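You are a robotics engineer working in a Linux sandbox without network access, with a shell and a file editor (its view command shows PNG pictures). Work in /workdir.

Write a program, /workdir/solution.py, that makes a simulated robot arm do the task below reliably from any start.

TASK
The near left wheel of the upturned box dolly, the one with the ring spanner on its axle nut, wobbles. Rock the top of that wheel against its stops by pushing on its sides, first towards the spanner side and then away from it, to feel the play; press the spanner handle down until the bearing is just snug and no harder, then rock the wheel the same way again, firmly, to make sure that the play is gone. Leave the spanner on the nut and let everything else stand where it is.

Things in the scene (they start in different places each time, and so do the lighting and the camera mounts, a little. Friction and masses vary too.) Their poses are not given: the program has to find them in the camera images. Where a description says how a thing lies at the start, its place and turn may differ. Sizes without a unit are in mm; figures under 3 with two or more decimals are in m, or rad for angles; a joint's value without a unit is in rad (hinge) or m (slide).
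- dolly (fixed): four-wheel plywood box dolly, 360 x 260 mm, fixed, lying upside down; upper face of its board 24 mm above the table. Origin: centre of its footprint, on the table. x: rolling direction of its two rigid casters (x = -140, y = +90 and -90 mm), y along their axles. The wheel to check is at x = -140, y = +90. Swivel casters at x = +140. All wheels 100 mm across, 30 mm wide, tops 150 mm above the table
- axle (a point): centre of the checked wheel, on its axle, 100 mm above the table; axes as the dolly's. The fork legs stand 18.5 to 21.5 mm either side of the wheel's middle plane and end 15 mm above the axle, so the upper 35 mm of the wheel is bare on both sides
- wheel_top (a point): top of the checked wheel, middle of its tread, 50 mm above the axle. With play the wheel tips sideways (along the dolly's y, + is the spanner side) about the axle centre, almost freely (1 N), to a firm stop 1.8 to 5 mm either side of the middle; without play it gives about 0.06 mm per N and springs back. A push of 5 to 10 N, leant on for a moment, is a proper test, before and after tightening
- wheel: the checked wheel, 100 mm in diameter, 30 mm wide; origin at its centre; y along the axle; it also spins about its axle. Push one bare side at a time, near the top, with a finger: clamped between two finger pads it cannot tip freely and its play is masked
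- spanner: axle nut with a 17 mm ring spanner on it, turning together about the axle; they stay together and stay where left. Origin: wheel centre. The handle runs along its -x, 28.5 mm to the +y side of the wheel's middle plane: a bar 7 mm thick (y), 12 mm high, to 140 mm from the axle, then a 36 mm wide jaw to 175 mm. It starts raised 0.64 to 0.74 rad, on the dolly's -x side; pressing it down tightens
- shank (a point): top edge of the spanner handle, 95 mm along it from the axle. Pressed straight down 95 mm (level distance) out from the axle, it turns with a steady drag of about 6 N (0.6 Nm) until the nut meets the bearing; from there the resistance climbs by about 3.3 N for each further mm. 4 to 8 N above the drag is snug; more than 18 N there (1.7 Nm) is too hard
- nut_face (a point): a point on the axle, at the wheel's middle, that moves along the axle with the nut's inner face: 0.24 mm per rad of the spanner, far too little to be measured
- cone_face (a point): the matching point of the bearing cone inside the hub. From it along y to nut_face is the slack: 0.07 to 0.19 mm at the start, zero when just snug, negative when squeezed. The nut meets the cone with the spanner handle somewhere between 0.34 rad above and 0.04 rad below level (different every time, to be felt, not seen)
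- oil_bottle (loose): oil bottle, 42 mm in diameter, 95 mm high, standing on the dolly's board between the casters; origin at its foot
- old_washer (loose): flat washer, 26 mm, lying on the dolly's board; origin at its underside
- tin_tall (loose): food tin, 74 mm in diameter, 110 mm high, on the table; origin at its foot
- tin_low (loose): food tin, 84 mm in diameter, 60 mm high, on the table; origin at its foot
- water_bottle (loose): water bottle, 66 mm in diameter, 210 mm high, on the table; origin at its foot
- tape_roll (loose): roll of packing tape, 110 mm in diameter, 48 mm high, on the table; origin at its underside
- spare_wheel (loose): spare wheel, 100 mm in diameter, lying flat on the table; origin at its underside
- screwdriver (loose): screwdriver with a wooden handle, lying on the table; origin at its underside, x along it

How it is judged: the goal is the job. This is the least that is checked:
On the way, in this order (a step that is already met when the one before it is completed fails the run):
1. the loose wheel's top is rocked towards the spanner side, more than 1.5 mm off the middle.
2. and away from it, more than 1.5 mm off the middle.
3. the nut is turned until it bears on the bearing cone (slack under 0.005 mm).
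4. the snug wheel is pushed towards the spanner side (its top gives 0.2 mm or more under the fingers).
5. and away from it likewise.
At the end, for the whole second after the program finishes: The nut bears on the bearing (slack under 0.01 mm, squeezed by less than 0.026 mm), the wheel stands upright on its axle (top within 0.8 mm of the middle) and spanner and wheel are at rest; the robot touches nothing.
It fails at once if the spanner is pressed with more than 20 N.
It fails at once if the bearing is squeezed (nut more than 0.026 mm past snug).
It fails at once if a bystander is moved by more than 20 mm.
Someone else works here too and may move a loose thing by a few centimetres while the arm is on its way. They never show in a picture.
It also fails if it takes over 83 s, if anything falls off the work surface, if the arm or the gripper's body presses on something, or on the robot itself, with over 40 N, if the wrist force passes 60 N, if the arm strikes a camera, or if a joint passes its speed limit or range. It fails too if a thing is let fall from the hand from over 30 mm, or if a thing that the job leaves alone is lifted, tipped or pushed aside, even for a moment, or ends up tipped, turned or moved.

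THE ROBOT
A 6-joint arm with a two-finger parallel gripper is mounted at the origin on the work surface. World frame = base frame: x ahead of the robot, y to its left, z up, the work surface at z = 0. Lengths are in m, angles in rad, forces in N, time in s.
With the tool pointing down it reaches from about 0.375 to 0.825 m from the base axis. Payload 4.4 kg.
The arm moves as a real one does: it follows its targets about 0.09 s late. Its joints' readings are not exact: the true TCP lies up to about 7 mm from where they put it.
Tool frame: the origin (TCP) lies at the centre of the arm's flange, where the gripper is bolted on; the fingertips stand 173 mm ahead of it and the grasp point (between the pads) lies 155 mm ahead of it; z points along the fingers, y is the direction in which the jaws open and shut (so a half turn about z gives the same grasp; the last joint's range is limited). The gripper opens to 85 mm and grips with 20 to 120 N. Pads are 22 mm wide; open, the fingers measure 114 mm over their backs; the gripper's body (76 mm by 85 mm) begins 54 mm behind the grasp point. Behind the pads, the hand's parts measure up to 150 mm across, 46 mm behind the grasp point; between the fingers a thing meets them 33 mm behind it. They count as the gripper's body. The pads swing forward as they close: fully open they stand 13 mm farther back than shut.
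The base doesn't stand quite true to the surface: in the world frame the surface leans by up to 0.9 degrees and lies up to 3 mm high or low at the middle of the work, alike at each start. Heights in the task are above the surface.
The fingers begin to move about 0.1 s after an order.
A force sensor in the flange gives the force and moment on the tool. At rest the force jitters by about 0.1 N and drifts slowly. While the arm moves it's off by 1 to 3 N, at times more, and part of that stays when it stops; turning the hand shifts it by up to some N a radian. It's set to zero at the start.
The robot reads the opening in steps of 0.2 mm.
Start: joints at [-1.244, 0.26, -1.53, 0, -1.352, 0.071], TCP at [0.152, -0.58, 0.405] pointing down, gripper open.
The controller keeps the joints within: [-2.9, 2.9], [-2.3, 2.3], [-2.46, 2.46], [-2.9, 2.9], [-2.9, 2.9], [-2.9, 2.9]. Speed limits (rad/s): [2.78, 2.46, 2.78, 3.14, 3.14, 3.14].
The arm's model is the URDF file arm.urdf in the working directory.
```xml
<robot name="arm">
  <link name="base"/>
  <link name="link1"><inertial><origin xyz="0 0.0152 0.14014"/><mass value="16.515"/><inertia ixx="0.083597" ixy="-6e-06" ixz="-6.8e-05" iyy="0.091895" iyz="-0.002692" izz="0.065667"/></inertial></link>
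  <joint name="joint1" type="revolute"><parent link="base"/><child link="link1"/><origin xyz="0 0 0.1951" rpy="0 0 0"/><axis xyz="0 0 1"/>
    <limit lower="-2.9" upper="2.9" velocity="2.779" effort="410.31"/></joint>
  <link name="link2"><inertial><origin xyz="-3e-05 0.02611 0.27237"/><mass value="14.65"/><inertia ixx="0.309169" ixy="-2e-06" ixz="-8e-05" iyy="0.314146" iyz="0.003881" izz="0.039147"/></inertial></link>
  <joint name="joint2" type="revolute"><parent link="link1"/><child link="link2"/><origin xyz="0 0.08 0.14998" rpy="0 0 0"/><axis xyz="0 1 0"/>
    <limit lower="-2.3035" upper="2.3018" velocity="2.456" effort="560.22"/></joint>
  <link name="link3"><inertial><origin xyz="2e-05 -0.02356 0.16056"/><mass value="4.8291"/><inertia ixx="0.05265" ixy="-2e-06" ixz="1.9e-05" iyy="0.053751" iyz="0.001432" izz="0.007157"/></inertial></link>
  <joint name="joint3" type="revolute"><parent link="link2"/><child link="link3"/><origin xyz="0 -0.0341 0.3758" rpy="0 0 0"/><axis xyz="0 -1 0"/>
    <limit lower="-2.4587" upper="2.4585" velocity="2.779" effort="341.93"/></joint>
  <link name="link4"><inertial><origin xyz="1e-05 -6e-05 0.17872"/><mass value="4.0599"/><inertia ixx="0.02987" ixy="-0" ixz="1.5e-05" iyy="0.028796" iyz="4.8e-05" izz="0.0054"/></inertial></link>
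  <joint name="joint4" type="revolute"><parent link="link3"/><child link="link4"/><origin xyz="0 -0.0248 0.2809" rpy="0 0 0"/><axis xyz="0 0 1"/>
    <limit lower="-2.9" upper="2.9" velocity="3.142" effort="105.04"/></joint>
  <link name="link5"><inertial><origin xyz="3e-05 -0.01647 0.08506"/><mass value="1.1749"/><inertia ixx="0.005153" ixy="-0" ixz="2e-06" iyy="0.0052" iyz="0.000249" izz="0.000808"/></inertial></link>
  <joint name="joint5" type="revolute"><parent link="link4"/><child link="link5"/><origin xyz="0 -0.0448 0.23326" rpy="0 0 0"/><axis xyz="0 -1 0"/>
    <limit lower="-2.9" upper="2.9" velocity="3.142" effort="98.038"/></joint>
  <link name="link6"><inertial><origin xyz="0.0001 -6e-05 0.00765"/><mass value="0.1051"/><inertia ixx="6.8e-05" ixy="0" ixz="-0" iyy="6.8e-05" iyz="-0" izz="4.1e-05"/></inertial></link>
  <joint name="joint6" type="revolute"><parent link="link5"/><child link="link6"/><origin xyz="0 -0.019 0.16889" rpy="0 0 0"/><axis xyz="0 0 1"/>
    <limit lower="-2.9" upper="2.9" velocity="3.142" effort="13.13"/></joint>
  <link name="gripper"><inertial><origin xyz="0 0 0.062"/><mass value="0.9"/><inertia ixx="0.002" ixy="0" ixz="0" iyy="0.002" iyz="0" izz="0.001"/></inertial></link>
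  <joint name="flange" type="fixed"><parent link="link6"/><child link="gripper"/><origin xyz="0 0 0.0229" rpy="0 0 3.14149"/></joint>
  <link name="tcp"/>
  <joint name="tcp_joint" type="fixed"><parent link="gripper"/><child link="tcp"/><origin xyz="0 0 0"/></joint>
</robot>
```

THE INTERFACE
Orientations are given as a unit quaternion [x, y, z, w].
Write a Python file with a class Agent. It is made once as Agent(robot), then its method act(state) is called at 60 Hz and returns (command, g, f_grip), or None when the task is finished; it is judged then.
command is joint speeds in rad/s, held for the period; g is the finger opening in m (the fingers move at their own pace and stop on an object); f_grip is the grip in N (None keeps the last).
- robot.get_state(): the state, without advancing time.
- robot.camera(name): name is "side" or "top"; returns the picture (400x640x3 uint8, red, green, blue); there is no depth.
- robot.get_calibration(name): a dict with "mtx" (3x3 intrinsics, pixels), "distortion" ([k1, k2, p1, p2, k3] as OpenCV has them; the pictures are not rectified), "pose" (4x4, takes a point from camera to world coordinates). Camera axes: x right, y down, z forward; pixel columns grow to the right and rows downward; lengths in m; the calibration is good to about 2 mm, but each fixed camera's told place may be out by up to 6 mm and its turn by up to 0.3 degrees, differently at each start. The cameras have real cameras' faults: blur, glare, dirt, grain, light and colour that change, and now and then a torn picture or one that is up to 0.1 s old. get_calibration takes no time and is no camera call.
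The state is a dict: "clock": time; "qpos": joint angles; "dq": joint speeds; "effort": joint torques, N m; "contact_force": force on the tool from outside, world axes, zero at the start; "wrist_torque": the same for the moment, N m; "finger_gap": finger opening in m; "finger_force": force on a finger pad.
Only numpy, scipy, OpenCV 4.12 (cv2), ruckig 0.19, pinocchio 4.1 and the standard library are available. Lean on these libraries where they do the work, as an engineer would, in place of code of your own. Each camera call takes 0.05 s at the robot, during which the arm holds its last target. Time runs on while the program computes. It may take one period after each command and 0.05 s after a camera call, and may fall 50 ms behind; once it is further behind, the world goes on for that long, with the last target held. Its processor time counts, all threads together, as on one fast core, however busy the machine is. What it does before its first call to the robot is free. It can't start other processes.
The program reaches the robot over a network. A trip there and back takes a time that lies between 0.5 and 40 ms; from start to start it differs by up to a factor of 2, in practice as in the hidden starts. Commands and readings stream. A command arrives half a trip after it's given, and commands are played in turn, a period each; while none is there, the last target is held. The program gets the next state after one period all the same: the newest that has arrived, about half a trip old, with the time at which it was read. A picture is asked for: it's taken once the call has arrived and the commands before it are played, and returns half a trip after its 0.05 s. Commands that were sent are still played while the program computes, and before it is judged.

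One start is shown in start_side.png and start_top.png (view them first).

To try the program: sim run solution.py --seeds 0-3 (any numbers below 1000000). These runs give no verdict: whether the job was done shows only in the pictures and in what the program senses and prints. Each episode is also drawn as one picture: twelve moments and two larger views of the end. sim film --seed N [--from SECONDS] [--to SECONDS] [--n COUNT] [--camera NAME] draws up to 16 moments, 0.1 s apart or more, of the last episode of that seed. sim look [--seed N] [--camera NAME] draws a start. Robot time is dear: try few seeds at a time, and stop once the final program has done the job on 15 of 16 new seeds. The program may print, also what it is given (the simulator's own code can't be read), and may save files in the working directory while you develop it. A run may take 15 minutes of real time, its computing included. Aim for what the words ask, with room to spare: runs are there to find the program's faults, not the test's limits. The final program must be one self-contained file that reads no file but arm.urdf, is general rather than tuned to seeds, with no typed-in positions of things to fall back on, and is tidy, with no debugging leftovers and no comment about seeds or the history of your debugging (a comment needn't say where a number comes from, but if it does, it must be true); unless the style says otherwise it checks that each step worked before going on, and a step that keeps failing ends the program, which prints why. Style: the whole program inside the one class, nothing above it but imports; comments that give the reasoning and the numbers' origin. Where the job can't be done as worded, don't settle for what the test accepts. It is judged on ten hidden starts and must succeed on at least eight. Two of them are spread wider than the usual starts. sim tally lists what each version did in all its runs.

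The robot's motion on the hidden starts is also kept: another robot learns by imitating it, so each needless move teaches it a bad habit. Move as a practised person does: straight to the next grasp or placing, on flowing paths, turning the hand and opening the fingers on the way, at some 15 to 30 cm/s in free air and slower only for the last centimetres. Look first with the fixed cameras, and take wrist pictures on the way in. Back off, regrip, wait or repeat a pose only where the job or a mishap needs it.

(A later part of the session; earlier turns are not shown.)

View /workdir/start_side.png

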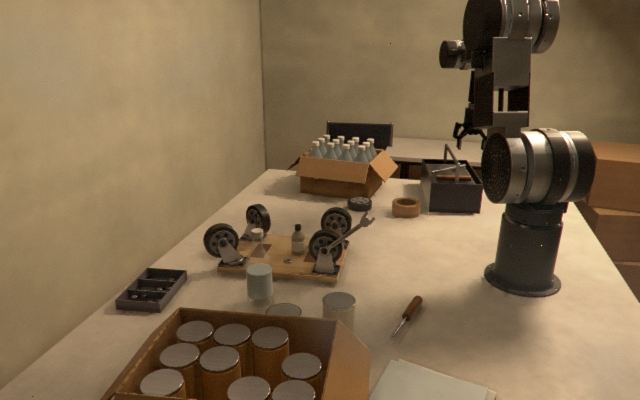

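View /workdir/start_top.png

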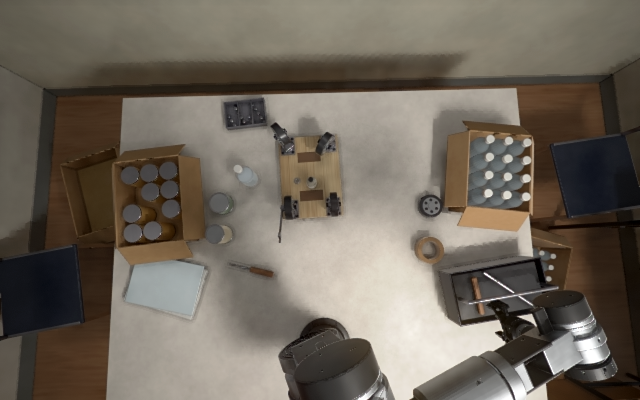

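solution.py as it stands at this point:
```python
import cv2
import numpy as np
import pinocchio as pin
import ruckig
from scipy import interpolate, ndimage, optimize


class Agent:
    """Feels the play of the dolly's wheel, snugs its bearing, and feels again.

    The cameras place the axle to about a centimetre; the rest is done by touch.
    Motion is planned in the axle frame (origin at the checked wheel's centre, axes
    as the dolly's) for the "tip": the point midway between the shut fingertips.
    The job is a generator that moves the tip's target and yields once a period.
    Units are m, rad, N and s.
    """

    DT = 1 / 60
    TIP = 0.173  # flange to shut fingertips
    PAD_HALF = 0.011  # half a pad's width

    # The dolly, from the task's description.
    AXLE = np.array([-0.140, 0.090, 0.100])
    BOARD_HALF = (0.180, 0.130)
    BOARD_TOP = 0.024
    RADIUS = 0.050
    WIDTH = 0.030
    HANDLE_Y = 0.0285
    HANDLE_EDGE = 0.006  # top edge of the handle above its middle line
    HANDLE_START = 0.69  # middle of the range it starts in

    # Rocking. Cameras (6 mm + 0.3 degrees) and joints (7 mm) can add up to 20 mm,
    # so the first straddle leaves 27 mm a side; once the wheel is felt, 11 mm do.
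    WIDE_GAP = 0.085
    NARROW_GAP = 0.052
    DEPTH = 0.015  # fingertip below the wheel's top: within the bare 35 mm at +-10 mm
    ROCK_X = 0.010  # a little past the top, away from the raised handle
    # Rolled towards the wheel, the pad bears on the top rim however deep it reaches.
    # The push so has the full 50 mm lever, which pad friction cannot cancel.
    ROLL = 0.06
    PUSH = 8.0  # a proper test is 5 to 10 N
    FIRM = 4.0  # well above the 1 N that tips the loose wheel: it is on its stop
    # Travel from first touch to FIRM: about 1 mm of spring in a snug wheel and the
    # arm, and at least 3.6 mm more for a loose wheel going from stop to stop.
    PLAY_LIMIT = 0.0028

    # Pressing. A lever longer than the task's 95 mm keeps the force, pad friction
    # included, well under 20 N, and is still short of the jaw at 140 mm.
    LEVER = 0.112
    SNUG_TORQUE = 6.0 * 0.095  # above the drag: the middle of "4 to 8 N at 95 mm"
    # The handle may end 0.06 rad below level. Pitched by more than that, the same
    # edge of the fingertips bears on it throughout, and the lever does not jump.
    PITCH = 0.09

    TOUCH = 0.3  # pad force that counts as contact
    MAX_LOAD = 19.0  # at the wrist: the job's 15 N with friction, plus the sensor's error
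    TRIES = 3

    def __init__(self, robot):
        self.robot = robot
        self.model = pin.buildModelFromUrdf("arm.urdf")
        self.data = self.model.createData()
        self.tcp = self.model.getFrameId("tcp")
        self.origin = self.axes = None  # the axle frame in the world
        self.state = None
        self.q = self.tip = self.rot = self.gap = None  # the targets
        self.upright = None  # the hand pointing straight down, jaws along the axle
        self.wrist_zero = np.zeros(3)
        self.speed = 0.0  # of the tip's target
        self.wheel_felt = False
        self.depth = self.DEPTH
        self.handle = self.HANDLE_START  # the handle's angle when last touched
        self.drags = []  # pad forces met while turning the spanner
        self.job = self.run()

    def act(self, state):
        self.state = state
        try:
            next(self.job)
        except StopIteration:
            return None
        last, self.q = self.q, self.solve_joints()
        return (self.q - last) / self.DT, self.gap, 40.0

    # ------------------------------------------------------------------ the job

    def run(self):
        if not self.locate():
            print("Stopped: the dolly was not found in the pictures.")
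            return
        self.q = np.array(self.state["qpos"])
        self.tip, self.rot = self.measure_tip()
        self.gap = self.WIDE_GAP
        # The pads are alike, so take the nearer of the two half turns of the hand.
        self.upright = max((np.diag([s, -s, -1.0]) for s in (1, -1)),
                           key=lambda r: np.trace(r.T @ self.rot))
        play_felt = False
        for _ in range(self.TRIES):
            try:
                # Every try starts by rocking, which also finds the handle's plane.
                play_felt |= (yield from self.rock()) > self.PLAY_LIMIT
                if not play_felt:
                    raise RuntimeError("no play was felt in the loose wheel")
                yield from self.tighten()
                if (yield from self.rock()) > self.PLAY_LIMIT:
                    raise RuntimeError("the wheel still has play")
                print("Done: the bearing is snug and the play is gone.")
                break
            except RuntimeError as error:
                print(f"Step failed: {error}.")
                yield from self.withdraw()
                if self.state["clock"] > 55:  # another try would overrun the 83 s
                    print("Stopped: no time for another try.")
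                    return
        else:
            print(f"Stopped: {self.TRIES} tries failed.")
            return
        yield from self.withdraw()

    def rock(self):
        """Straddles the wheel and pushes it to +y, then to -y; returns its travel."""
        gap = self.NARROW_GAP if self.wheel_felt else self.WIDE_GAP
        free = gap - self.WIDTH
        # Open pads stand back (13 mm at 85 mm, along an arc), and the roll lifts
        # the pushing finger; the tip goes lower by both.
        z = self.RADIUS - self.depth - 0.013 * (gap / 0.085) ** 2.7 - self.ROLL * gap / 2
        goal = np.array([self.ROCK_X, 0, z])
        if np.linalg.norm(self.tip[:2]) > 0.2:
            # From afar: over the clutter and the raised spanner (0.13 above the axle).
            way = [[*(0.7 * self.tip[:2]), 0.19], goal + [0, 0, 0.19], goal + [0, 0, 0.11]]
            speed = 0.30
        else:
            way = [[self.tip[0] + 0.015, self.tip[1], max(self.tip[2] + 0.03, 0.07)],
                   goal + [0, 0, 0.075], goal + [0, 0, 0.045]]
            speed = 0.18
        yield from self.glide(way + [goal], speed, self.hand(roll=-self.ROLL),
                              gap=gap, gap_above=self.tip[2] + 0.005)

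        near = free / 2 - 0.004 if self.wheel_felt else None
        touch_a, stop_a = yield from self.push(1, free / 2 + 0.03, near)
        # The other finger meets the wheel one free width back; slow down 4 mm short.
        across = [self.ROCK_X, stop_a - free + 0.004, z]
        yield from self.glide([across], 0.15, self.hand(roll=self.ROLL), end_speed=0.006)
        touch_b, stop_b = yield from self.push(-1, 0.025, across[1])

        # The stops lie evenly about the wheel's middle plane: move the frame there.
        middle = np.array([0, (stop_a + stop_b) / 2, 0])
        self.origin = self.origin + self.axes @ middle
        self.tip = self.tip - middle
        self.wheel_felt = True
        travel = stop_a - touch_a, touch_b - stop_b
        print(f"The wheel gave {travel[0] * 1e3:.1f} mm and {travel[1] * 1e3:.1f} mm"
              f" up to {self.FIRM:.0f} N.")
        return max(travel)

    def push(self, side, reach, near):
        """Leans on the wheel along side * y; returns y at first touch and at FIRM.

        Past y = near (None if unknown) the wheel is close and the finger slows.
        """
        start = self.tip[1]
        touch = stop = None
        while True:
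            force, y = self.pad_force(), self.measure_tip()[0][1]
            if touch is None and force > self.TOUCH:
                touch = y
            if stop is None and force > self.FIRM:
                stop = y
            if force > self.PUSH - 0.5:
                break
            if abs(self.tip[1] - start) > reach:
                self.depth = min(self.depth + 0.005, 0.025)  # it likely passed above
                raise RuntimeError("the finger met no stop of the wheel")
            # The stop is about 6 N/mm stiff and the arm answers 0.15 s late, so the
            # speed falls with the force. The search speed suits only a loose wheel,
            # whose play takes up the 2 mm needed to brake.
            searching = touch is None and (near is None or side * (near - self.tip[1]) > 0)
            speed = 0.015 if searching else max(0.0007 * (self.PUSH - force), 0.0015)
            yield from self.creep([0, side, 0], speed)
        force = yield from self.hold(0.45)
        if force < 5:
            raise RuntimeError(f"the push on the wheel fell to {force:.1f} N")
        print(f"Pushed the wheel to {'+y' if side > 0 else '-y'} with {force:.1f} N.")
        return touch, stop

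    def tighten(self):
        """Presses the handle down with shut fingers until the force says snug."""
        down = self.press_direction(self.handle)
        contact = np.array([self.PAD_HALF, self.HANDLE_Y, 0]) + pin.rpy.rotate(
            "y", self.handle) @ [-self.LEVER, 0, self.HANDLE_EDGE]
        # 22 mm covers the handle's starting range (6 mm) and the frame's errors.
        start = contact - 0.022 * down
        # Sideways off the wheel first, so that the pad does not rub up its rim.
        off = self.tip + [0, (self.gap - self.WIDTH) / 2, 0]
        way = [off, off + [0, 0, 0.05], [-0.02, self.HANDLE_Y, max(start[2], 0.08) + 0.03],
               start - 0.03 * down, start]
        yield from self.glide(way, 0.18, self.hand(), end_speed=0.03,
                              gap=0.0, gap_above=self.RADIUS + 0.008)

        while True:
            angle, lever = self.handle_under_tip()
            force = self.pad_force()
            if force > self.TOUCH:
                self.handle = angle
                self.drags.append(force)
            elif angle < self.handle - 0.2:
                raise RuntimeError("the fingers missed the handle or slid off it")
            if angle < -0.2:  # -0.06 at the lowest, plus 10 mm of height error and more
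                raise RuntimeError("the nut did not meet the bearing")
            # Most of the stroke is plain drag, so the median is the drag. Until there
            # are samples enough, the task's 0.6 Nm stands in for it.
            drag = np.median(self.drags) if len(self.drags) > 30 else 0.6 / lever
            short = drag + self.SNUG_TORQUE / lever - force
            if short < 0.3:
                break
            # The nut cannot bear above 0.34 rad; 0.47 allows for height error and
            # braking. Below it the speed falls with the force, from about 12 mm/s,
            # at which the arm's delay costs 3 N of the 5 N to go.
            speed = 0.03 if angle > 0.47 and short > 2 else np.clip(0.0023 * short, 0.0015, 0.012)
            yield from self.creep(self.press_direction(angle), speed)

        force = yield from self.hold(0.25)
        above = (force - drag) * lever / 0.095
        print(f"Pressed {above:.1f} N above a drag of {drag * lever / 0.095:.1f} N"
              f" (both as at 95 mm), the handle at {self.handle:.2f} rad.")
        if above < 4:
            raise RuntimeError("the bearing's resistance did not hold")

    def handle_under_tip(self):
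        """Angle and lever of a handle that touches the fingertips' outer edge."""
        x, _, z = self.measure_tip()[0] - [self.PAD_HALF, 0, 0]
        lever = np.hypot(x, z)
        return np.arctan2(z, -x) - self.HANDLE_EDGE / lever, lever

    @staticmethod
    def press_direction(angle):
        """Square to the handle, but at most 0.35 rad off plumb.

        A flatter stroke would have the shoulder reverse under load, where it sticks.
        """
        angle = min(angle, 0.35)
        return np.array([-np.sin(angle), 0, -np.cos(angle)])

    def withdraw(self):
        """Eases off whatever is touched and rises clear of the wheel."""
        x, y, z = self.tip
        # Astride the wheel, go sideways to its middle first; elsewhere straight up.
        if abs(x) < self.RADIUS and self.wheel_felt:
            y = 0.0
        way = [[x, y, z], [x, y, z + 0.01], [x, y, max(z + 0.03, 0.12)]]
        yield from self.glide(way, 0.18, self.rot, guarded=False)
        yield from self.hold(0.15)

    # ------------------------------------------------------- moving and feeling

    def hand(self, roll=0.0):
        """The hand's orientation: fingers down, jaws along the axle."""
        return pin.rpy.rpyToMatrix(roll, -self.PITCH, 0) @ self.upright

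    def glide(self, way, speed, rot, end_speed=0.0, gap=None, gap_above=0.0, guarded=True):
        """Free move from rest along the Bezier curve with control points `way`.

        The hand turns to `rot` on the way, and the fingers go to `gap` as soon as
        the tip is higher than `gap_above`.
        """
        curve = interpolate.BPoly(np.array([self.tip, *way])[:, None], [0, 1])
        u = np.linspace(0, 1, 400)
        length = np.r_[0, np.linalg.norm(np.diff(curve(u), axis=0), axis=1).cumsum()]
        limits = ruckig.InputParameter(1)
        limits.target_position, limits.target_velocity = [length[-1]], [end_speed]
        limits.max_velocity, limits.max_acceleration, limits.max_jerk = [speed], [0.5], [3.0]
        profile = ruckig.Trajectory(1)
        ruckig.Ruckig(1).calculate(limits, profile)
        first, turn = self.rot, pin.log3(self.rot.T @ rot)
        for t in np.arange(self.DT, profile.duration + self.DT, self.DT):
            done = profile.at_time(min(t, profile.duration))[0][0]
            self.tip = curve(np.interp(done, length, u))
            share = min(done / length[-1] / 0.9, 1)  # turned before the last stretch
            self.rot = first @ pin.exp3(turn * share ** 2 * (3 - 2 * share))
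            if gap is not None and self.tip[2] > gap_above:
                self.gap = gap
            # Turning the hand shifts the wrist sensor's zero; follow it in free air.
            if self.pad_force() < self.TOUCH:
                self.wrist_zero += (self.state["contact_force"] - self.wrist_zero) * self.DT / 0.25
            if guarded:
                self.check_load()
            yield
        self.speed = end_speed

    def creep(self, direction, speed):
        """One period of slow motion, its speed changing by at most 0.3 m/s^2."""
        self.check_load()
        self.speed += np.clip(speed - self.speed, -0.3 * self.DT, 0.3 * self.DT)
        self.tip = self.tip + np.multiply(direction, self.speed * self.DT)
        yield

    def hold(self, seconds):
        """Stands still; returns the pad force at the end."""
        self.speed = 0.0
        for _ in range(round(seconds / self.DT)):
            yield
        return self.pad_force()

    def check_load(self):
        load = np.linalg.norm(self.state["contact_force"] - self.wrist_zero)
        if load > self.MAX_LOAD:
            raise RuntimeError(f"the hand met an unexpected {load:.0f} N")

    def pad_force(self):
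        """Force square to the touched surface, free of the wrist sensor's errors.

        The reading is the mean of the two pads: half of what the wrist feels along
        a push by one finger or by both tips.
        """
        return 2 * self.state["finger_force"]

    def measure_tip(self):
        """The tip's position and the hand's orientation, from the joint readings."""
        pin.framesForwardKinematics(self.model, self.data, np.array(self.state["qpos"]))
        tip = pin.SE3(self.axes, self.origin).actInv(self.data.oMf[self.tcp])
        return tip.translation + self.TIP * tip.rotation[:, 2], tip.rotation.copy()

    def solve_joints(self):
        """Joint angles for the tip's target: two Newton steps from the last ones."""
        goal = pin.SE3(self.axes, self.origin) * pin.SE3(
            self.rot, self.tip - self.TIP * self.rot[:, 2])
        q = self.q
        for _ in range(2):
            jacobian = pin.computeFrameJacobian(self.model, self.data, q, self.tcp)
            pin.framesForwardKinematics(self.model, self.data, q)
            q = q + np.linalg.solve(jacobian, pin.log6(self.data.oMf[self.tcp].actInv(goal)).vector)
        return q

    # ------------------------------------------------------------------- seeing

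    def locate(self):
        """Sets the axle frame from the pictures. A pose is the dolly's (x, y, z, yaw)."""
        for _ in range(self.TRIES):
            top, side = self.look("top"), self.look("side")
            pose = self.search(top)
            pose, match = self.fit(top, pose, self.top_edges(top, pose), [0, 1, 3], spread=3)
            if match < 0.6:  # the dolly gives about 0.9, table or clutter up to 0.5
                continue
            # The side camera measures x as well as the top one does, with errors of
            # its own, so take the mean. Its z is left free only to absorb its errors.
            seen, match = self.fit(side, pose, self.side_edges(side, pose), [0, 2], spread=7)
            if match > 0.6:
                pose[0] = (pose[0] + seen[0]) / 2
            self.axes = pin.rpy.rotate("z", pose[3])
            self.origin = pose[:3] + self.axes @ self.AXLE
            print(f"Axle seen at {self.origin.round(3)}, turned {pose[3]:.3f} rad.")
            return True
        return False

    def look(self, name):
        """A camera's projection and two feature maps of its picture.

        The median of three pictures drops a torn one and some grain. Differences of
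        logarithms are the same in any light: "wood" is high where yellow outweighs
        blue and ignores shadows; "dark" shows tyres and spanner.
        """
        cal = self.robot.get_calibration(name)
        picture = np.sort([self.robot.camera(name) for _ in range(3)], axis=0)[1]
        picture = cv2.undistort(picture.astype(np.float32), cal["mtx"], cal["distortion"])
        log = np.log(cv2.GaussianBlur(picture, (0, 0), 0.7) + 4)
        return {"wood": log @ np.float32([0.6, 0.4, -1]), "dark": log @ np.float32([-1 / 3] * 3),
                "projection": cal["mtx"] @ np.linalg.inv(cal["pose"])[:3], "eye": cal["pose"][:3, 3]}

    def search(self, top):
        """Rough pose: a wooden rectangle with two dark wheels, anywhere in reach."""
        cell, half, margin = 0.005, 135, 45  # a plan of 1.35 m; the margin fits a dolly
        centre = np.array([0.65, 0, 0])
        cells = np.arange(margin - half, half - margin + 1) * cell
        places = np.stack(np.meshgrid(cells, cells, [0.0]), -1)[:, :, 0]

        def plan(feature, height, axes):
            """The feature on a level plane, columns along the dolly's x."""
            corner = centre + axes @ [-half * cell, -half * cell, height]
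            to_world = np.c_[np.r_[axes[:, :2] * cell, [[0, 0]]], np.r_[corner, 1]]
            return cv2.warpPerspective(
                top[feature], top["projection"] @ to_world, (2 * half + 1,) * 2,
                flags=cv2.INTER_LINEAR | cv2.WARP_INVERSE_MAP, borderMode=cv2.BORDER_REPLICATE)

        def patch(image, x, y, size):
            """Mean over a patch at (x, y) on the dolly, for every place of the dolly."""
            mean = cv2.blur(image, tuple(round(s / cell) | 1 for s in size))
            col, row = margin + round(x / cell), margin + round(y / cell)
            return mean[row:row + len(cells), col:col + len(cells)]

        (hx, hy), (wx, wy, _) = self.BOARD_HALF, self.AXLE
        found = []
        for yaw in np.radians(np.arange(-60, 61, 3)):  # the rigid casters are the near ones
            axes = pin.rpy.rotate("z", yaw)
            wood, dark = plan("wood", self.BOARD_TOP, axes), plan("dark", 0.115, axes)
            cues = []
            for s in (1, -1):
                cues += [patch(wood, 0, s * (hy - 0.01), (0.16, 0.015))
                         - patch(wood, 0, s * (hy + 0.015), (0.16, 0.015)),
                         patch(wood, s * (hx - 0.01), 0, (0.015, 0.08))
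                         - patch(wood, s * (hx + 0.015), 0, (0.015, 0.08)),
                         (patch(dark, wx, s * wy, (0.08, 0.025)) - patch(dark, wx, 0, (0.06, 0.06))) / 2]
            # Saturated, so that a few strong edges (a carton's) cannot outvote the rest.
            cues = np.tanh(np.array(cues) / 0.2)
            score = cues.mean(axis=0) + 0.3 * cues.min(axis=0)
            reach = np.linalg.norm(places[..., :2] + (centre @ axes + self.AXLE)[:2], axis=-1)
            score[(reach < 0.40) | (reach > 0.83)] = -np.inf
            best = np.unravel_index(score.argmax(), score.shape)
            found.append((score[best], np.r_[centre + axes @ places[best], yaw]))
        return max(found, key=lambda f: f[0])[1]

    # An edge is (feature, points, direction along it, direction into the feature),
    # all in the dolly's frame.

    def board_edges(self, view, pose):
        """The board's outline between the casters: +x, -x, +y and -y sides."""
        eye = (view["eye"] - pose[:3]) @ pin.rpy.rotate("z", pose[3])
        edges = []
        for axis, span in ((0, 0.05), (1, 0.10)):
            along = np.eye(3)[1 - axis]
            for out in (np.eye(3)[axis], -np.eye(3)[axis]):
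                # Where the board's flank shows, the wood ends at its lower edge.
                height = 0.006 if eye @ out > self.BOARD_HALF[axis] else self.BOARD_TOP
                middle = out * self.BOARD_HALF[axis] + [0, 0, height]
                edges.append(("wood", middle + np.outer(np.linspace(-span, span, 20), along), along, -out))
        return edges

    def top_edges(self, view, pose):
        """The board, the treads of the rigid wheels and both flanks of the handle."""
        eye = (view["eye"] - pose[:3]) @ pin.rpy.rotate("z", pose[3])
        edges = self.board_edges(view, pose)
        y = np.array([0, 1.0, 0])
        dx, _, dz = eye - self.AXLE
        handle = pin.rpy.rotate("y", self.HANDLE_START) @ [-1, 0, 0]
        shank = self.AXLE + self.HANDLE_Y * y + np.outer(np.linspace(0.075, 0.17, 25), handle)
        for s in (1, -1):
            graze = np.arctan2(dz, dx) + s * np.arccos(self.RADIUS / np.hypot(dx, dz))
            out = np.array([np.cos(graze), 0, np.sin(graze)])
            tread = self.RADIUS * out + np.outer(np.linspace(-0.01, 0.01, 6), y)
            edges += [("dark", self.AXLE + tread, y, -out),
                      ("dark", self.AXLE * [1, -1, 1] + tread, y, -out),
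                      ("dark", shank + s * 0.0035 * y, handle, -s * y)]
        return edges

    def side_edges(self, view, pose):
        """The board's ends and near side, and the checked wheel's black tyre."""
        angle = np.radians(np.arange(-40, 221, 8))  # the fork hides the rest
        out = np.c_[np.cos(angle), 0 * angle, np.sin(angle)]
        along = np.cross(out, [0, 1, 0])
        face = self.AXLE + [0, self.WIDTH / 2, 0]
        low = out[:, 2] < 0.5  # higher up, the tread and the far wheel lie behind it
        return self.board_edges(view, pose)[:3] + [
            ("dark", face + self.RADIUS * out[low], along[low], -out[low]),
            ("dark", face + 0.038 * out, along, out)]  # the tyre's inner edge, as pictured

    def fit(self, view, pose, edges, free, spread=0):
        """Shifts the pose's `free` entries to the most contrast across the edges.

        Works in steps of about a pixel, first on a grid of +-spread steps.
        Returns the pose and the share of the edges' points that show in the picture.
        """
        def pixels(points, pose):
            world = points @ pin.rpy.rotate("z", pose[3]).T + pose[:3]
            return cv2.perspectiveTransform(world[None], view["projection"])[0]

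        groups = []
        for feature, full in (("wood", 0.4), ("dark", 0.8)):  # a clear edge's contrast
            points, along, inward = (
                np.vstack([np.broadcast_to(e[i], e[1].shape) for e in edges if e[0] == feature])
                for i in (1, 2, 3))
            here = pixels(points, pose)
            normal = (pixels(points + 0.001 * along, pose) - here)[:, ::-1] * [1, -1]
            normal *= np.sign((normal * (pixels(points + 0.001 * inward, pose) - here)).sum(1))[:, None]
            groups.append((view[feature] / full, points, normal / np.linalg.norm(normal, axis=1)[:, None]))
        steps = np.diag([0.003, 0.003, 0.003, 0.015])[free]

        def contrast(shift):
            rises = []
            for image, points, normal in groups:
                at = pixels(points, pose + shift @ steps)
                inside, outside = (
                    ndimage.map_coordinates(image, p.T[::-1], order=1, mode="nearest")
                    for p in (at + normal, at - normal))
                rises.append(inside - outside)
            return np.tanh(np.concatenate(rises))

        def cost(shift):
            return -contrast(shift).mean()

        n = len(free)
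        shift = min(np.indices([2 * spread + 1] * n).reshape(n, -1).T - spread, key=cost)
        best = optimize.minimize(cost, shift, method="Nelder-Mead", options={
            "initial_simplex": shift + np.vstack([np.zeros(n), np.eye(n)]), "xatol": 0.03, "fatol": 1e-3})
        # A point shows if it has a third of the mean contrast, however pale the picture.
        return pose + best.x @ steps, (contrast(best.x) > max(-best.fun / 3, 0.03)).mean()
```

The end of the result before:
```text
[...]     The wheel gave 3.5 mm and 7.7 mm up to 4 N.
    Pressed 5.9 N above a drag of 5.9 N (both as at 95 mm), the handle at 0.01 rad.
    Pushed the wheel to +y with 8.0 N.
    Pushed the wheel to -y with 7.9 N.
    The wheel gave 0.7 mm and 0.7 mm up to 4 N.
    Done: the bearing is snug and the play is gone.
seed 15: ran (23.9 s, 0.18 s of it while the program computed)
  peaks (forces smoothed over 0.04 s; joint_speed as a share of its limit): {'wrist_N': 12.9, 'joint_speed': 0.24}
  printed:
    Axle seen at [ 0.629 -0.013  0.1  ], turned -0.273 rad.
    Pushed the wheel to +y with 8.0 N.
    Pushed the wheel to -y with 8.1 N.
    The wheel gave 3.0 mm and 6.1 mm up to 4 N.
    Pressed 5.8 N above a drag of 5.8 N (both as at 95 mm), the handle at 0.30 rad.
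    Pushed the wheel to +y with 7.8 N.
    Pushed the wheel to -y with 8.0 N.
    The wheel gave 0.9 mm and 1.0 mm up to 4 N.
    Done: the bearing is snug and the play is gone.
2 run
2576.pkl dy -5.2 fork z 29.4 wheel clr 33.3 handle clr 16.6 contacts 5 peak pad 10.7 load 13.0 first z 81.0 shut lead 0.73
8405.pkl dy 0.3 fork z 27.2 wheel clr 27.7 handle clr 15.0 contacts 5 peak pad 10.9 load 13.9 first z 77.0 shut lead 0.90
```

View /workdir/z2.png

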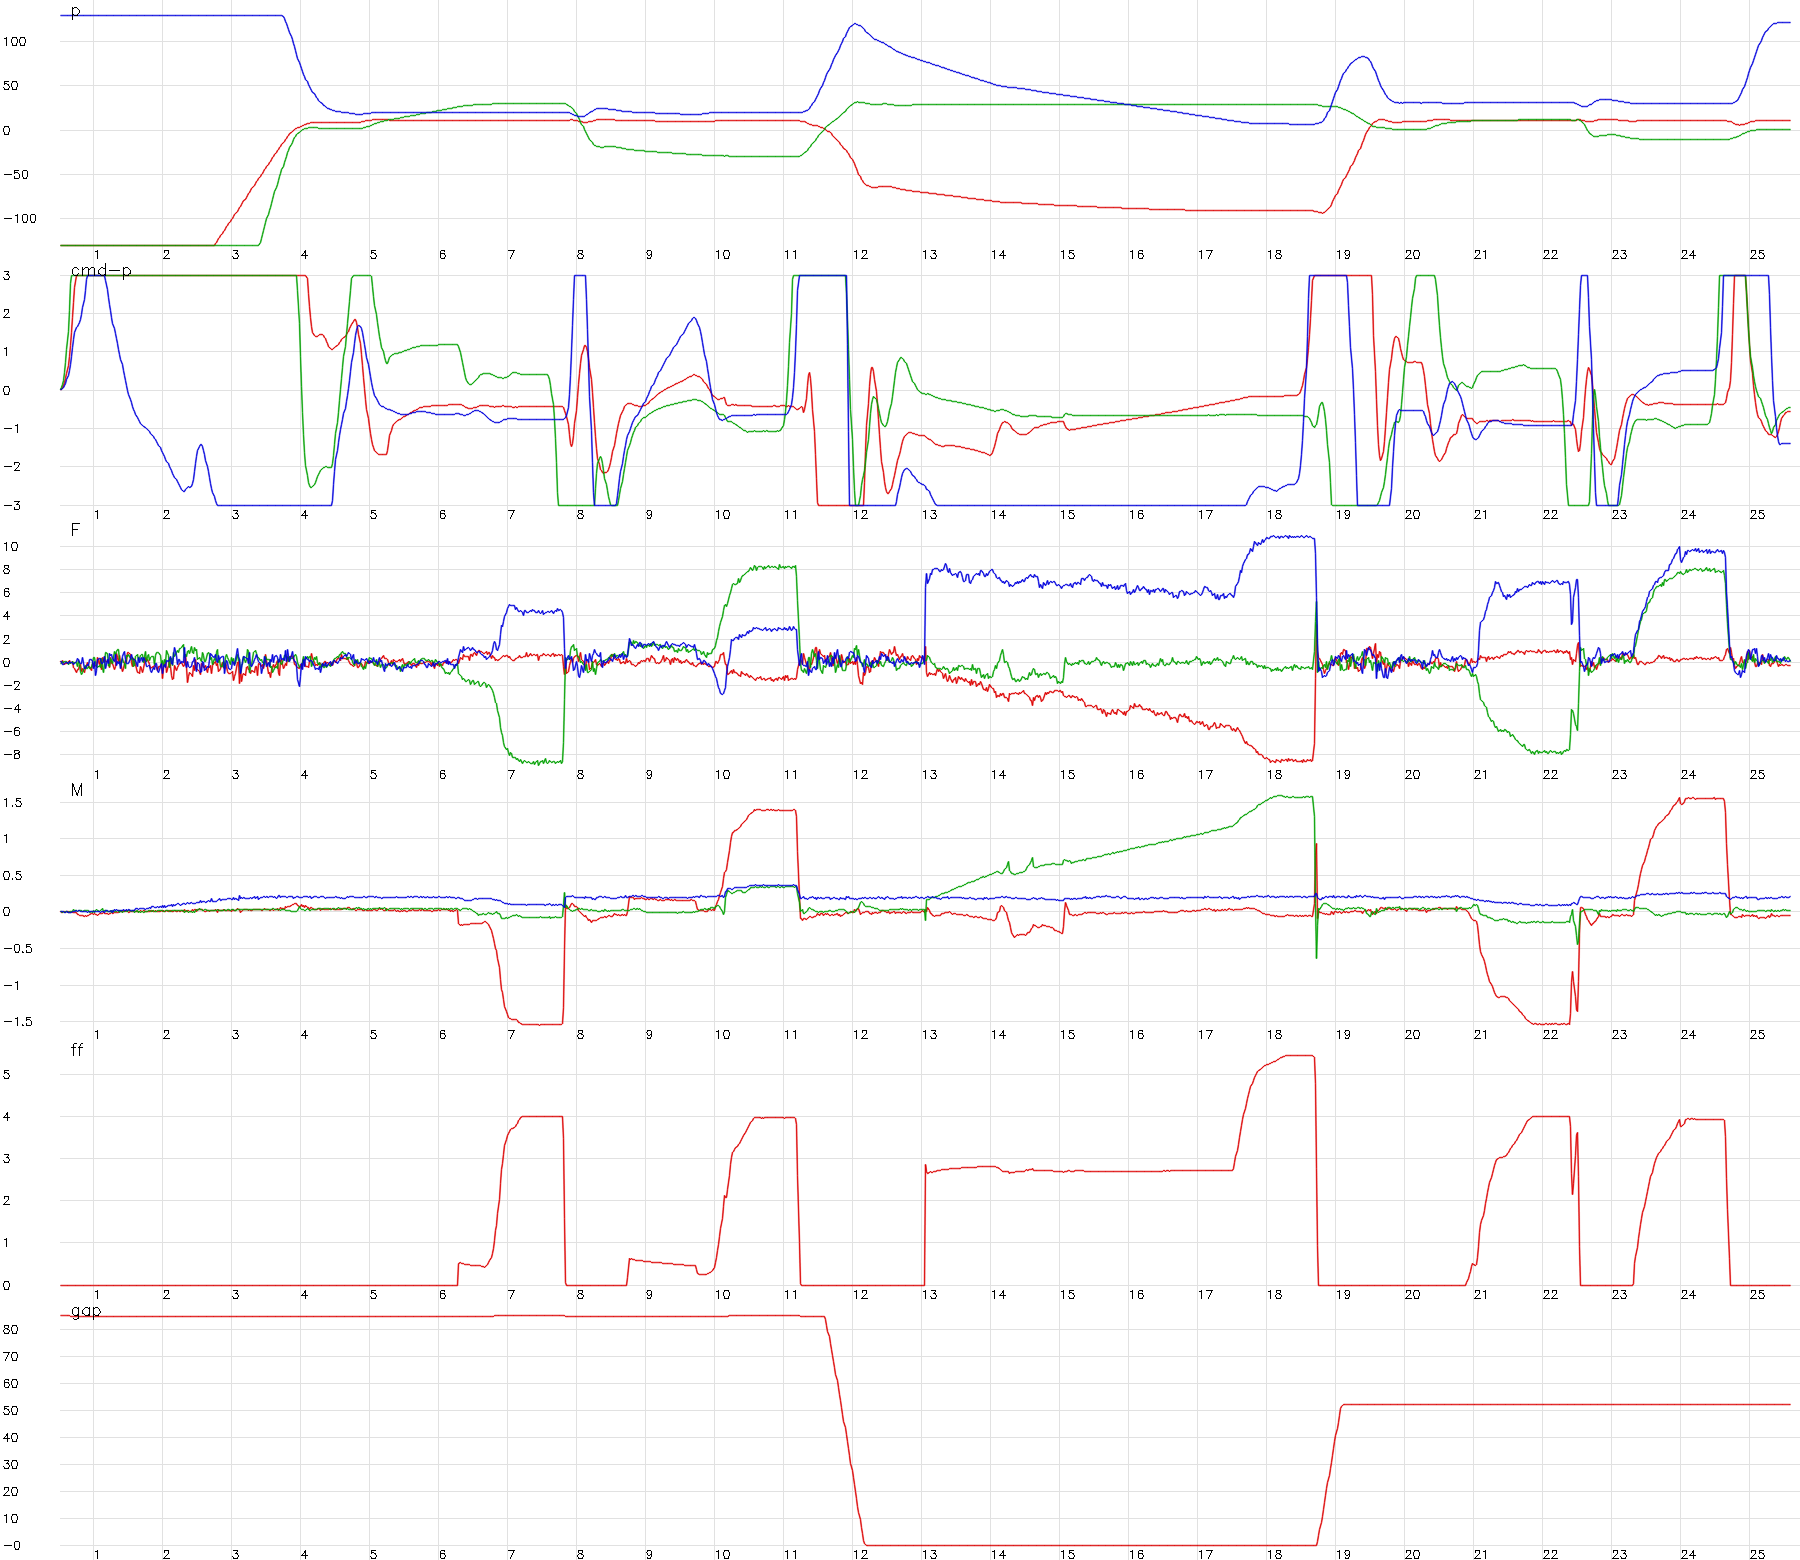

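```bash
cd /workdir; python3 - <<'E'
s=open('solution.py').read()
def rep(a,b):
    global s
    assert s.count(a)==1,a
    s=s.replace(a,b)
rep("centre = np.array([0.65, 0, 0])\n","centre = np.array([0.65, 0, 0])  # the plan covers the table ahead of the arm\n")
rep("            score[(reach < 0.40) | (reach > 0.83)] = -np.inf\n","            score[(reach < 0.375) | (reach > 0.825)] = -np.inf\n")
rep("""        for _ in range(self.TRIES):
            top, side""","""        for _ in range(self.TRIES):
            top, side""")
open('solution.py','w').write(s)
E
sed -n 1,235p solution.py; sim run solution.py --seeds 1000-1007 | grep -v drawn
```

```text
import cv2
import numpy as np
import pinocchio as pin
import ruckig
from scipy import interpolate, ndimage, optimize


class Agent:
    """Feels the play of the dolly's wheel, snugs its bearing, and feels again.

    The cameras place the axle to about a centimetre; the rest is done by touch.
    Motion is planned in the axle frame (origin at the checked wheel's centre, axes
    as the dolly's) for the "tip": the point midway between the shut fingertips.
    The job is a generator that moves the tip's target and yields once a period.
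    Units are m, rad, N and s.
    """

    DT = 1 / 60
    TIP = 0.173  # flange to shut fingertips
    PAD_HALF = 0.011  # half a pad's width

    # The dolly, from the task's description.
    AXLE = np.array([-0.140, 0.090, 0.100])
    BOARD_HALF = (0.180, 0.130)
    BOARD_TOP = 0.024
    RADIUS = 0.050
    WIDTH = 0.030
    HANDLE_Y = 0.0285
    HANDLE_EDGE = 0.006  # top edge of the handle above its middle line
    HANDLE_START = 0.69  # middle of the range it starts in

    # Rocking. Cameras (6 mm + 0.3 degrees) and joints (7 mm) can add up to 20 mm,
    # so the first straddle leaves 27 mm a side; once the wheel is felt, 11 mm do.
    WIDE_GAP = 0.085
    NARROW_GAP = 0.052
    DEPTH = 0.015  # fingertip below the wheel's top: within the bare 35 mm at +-10 mm
    ROCK_X = 0.010  # a little past the top, away from the raised handle
    # Rolled towards the wheel, the pad bears on the top rim however deep it reaches.
    # The push so has the full 50 mm lever, which pad friction cannot cancel.
    ROLL = 0.06
    PUSH = 8.0  # a proper test is 5 to 10 N
    FIRM = 4.0  # well above the 1 N that tips the loose wheel: it is on its stop
    # Travel from first touch to FIRM: about 1 mm of spring in a snug wheel and the
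    # arm, and at least 3.6 mm more for a loose wheel going from stop to stop.
    PLAY_LIMIT = 0.0028

    # Pressing. A lever longer than the task's 95 mm keeps the force, pad friction
    # included, well under 20 N, and is still short of the jaw at 140 mm.
    LEVER = 0.112
    SNUG_TORQUE = 6.0 * 0.095  # above the drag: the middle of "4 to 8 N at 95 mm"
    # The handle may end 0.06 rad below level. Pitched by more than that, the same
    # edge of the fingertips bears on it throughout, and the lever does not jump.
    PITCH = 0.09

    TOUCH = 0.3  # pad force that counts as contact
    MAX_LOAD = 19.0  # at the wrist: the job's 15 N with friction, plus the sensor's error
    TRIES = 3

    def __init__(self, robot):
        self.robot = robot
        self.model = pin.buildModelFromUrdf("arm.urdf")
        self.data = self.model.createData()
        self.tcp = self.model.getFrameId("tcp")
        self.origin = self.axes = None  # the axle frame in the world
        self.state = None
        self.q = self.tip = self.rot = self.gap = None  # the targets
        self.upright = None  # the hand pointing straight down, jaws along the axle
        self.wrist_zero = np.zeros(3)
        self.speed = 0.0  # of the tip's target
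        self.wheel_felt = False
        self.depth = self.DEPTH
        self.handle = self.HANDLE_START  # the handle's angle when last touched
        self.drags = []  # pad forces met while turning the spanner
        self.job = self.run()

    def act(self, state):
        self.state = state
        try:
            next(self.job)
        except StopIteration:
            return None
        last, self.q = self.q, self.solve_joints()
        return (self.q - last) / self.DT, self.gap, 40.0

    # ------------------------------------------------------------------ the job

    def run(self):
        if not self.locate():
            print("Stopped: the dolly was not found in the pictures.")
            return
        self.q = np.array(self.state["qpos"])
        self.tip, self.rot = self.measure_tip()
        self.gap = self.WIDE_GAP
        # The pads are alike, so take the nearer of the two half turns of the hand.
        self.upright = max((np.diag([s, -s, -1.0]) for s in (1, -1)),
                           key=lambda r: np.trace(r.T @ self.rot))
        play_felt = False
        for _ in range(self.TRIES):
            try:
                # Every try starts by rocking, which also finds the handle's plane.
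                play_felt |= (yield from self.rock()) > self.PLAY_LIMIT
                if not play_felt:
                    raise RuntimeError("no play was felt in the loose wheel")
                yield from self.tighten()
                if (yield from self.rock()) > self.PLAY_LIMIT:
                    raise RuntimeError("the wheel still has play")
                print("Done: the bearing is snug and the play is gone.")
                break
            except RuntimeError as error:
                print(f"Step failed: {error}.")
                yield from self.withdraw()
                if self.state["clock"] > 55:  # another try would overrun the 83 s
                    print("Stopped: no time for another try.")
                    return
        else:
            print(f"Stopped: {self.TRIES} tries failed.")
            return
        yield from self.withdraw()

    def rock(self):
        """Straddles the wheel and pushes it to +y, then to -y; returns its travel."""
        gap = self.NARROW_GAP if self.wheel_felt else self.WIDE_GAP
        free = gap - self.WIDTH
        # Open pads stand back (13 mm at 85 mm, along an arc), and the roll lifts
        # the pushing finger; the tip goes lower by both.
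        z = self.RADIUS - self.depth - 0.013 * (gap / 0.085) ** 2.7 - self.ROLL * gap / 2
        goal = np.array([self.ROCK_X, 0, z])
        if np.linalg.norm(self.tip[:2]) > 0.2:
            # From afar: over the clutter and the raised spanner (0.13 above the axle).
            way = [[*(0.7 * self.tip[:2]), 0.19], goal + [0, 0, 0.19], goal + [0, 0, 0.11]]
            speed = 0.30
        else:
            way = [[self.tip[0] + 0.015, self.tip[1], max(self.tip[2] + 0.03, 0.07)],
                   goal + [0, 0, 0.075], goal + [0, 0, 0.045]]
            speed = 0.18
        yield from self.glide(way + [goal], speed, self.hand(roll=-self.ROLL),
                              gap=gap, gap_above=self.tip[2] + 0.005)

        near = free / 2 - 0.004 if self.wheel_felt else None
        touch_a, stop_a = yield from self.push(1, free / 2 + 0.03, near)
        # The other finger meets the wheel one free width back; slow down 4 mm short.
        across = [self.ROCK_X, stop_a - free + 0.004, z]
        yield from self.glide([across], 0.15, self.hand(roll=self.ROLL), end_speed=0.006)
        touch_b, stop_b = yield from self.push(-1, 0.025, across[1])

        # The stops lie evenly about the wheel's middle plane: move the frame there.
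        middle = np.array([0, (stop_a + stop_b) / 2, 0])
        self.origin = self.origin + self.axes @ middle
        self.tip = self.tip - middle
        self.wheel_felt = True
        travel = stop_a - touch_a, touch_b - stop_b
        print(f"The wheel gave {travel[0] * 1e3:.1f} mm and {travel[1] * 1e3:.1f} mm"
              f" up to {self.FIRM:.0f} N.")
        return max(travel)

    def push(self, side, reach, near):
        """Leans on the wheel along side * y; returns y at first touch and at FIRM.

        Past y = near (None if unknown) the wheel is close and the finger slows.
        """
        start = self.tip[1]
        touch = stop = None
        while True:
            force, y = self.pad_force(), self.measure_tip()[0][1]
            if touch is None and force > self.TOUCH:
                touch = y
            if stop is None and force > self.FIRM:
                stop = y
            if force > self.PUSH - 0.5:
                break
            if abs(self.tip[1] - start) > reach:
                self.depth = min(self.depth + 0.005, 0.025)  # it likely passed above
                raise RuntimeError("the finger met no stop of the wheel")
            # The stop is about 6 N/mm stiff and the arm answers 0.15 s late, so the
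            # speed falls with the force. The search speed suits only a loose wheel,
            # whose play takes up the 2 mm needed to brake.
            searching = touch is None and (near is None or side * (near - self.tip[1]) > 0)
            speed = 0.015 if searching else max(0.0007 * (self.PUSH - force), 0.0015)
            yield from self.creep([0, side, 0], speed)
        force = yield from self.hold(0.45)
        if force < 5:
            raise RuntimeError(f"the push on the wheel fell to {force:.1f} N")
        print(f"Pushed the wheel to {'+y' if side > 0 else '-y'} with {force:.1f} N.")
        return touch, stop

    def tighten(self):
        """Presses the handle down with shut fingers until the force says snug."""
        down = self.press_direction(self.handle)
        contact = np.array([self.PAD_HALF, self.HANDLE_Y, 0]) + pin.rpy.rotate(
            "y", self.handle) @ [-self.LEVER, 0, self.HANDLE_EDGE]
        # 22 mm covers the handle's starting range (6 mm) and the frame's errors.
        start = contact - 0.022 * down
        # Sideways off the wheel first, so that the pad does not rub up its rim.
        off = self.tip + [0, (self.gap - self.WIDTH) / 2, 0]
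        way = [off, off + [0, 0, 0.05], [-0.02, self.HANDLE_Y, max(start[2], 0.08) + 0.03],
               start - 0.03 * down, start]
        yield from self.glide(way, 0.18, self.hand(), end_speed=0.03,
                              gap=0.0, gap_above=self.RADIUS + 0.008)

        while True:
            angle, lever = self.handle_under_tip()
            force = self.pad_force()
            if force > self.TOUCH:
                self.handle = angle
                self.drags.append(force)
            elif angle < self.handle - 0.2:
                raise RuntimeError("the fingers missed the handle or slid off it")
            if angle < -0.2:  # -0.06 at the lowest, plus 10 mm of height error and more
                raise RuntimeError("the nut did not meet the bearing")
            # Most of the stroke is plain drag, so the median is the drag. Until there
            # are samples enough, the task's 0.6 Nm stands in for it.
            drag = np.median(self.drags) if len(self.drags) > 30 else 0.6 / lever
            short = drag + self.SNUG_TORQUE / lever - force
            if short < 0.3:
                break
            # The nut cannot bear above 0.34 rad; 0.47 allows for height error and
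            # braking. Below it the speed falls with the force, from about 12 mm/s,
            # at which the arm's delay costs 3 N of the 5 N to go.
            speed = 0.03 if angle > 0.47 and short > 2 else np.clip(0.0023 * short, 0.0015, 0.012)
            yield from self.creep(self.press_direction(angle), speed)

        force = yield from self.hold(0.25)
        above = (force - drag) * lever / 0.095
        print(f"Pressed {above:.1f} N above a drag of {drag * lever / 0.095:.1f} N"
              f" (both as at 95 mm), the handle at {self.handle:.2f} rad.")
        if above < 4:
            raise RuntimeError("the bearing's resistance did not hold")

    def handle_under_tip(self):
        """Angle and lever of a handle that touches the fingertips' outer edge."""
        x, _, z = self.measure_tip()[0] - [self.PAD_HALF, 0, 0]
        lever = np.hypot(x, z)
        return np.arctan2(z, -x) - self.HANDLE_EDGE / lever, lever

    @staticmethod
seed 1000: ran (23.57 s, 0.17 s of it while the program computed)
  peaks (forces smoothed over 0.04 s; joint_speed as a share of its limit): {'wrist_N': 13.83, 'joint_speed': 0.27}
  printed:
    Axle seen at [0.539 0.051 0.1  ], turned -0.179 rad.
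    Pushed the wheel to +y with 8.0 N.
    Pushed the wheel to -y with 8.0 N.
    The wheel gave 3.0 mm and 5.9 mm up to 4 N.
    Pressed 5.9 N above a drag of 6.0 N (both as at 95 mm), the handle at 0.27 rad.
    Pushed the wheel to +y with 7.8 N.
    Pushed the wheel to -y with 8.0 N.
    The wheel gave 0.9 mm and 1.4 mm up to 4 N.
    Done: the bearing is snug and the play is gone.
seed 1001: ran (24.99 s, 0.19 s of it while the program computed)
  peaks (forces smoothed over 0.04 s; joint_speed as a share of its limit): {'wrist_N': 14.26, 'joint_speed': 0.25}
  printed:
    Axle seen at [ 0.632 -0.016  0.1  ], turned 0.009 rad.
    Pushed the wheel to +y with 8.0 N.
    Pushed the wheel to -y with 8.2 N.
    The wheel gave 3.0 mm and 6.3 mm up to 4 N.
    Pressed 5.9 N above a drag of 6.2 N (both as at 95 mm), the handle at 0.19 rad.
    Pushed the wheel to +y with 8.1 N.
    Pushed the wheel to -y with 8.0 N.
    The wheel gave 0.8 mm and 0.7 mm up to 4 N.
    Done: the bearing is snug and the play is gone.
seed 1002: ran (25.57 s, 0.14 s of it while the program computed)
  peaks (forces smoothed over 0.04 s; joint_speed as a share of its limit): {'wrist_N': 14.3, 'joint_speed': 0.3}
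  printed:
    Axle seen at [ 0.509 -0.023  0.1  ], turned -0.076 rad.
    Pushed the wheel to +y with 8.0 N.
    Pushed the wheel to -y with 8.1 N.
    The wheel gave 3.5 mm and 7.4 mm up to 4 N.
    Pressed 5.8 N above a drag of 6.3 N (both as at 95 mm), the handle at 0.09 rad.
    Pushed the wheel to +y with 7.9 N.
    Pushed the wheel to -y with 8.1 N.
    The wheel gave 1.0 mm and 0.7 mm up to 4 N.
    Done: the bearing is snug and the play is gone.
seed 1003: ran (25.62 s, 0.29 s of it while the program computed)
  peaks (forces smoothed over 0.04 s; joint_speed as a share of its limit): {'wrist_N': 12.95, 'joint_speed': 0.29}
  printed:
    Axle seen at [ 0.528 -0.055  0.1  ], turned 0.106 rad.
    Pushed the wheel to +y with 8.0 N.
    Pushed the wheel to -y with 8.1 N.
    The wheel gave 3.4 mm and 7.1 mm up to 4 N.
    Pressed 5.9 N above a drag of 5.9 N (both as at 95 mm), the handle at 0.07 rad.
    Pushed the wheel to +y with 7.9 N.
    Pushed the wheel to -y with 7.8 N.
    The wheel gave 0.7 mm and 1.3 mm up to 4 N.
    Done: the bearing is snug and the play is gone.
seed 1004: ran (26.67 s, 0.13 s of it while the program computed)
  peaks (forces smoothed over 0.04 s; joint_speed as a share of its limit): {'wrist_N': 13.09, 'joint_speed': 0.27}
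  printed:
    Axle seen at [ 0.591 -0.045  0.1  ], turned -0.070 rad.
    Pushed the wheel to +y with 8.0 N.
    Pushed the wheel to -y with 8.3 N.
    The wheel gave 3.5 mm and 7.7 mm up to 4 N.
    Pressed 5.9 N above a drag of 5.9 N (both as at 95 mm), the handle at 0.03 rad.
    Pushed the wheel to +y with 7.9 N.
    Pushed the wheel to -y with 8.0 N.
    The wheel gave 1.2 mm and 0.7 mm up to 4 N.
    Done: the bearing is snug and the play is gone.
seed 1005: ran (23.32 s, 0.2 s of it while the program computed)
  peaks (forces smoothed over 0.04 s; joint_speed as a share of its limit): {'wrist_N': 13.5, 'joint_speed': 0.25}
  printed:
    Axle seen at [ 0.507 -0.172  0.1  ], turned 0.207 rad.
    Pushed the wheel to +y with 8.2 N.
    Pushed the wheel to -y with 8.5 N.
    The wheel gave 2.9 mm and 6.2 mm up to 4 N.
    Pressed 5.9 N above a drag of 6.0 N (both as at 95 mm), the handle at 0.24 rad.
    Pushed the wheel to +y with 7.8 N.
    Pushed the wheel to -y with 7.9 N.
    The wheel gave 1.2 mm and 1.3 mm up to 4 N.
    Done: the bearing is snug and the play is gone.
seed 1006: ran (24.45 s, 0.19 s of it while the program computed)
  peaks (forces smoothed over 0.04 s; joint_speed as a share of its limit): {'wrist_N': 13.34, 'joint_speed': 0.26}
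  printed:
    Axle seen at [0.587 0.002 0.1  ], turned -0.153 rad.
    Pushed the wheel to +y with 8.1 N.
    Pushed the wheel to -y with 8.1 N.
    The wheel gave 3.1 mm and 6.0 mm up to 4 N.
    Pressed 5.9 N above a drag of 5.9 N (both as at 95 mm), the handle at 0.21 rad.
    Pushed the wheel to +y with 7.9 N.
    Pushed the wheel to -y with 7.7 N.
    The wheel gave 1.2 mm and 0.8 mm up to 4 N.
    Done: the bearing is snug and the play is gone.
seed 1007: ran (26.69 s, 0.17 s of it while the program computed)
  peaks (forces smoothed over 0.04 s; joint_speed as a share of its limit): {'wrist_N': 12.63, 'joint_speed': 0.25}
  printed:
    Axle seen at [0.593 0.027 0.1  ], turned -0.179 rad.
    Pushed the wheel to +y with 7.9 N.
    Pushed the wheel to -y with 8.1 N.
    The wheel gave 3.5 mm and 7.6 mm up to 4 N.
    Pressed 5.9 N above a drag of 5.7 N (both as at 95 mm), the handle at -0.00 rad.
    Pushed the wheel to +y with 8.0 N.
    Pushed the wheel to -y with 8.0 N.
    The wheel gave 1.0 mm and 0.7 mm up to 4 N.
    Done: the bearing is snug and the play is gone.
8 run
```

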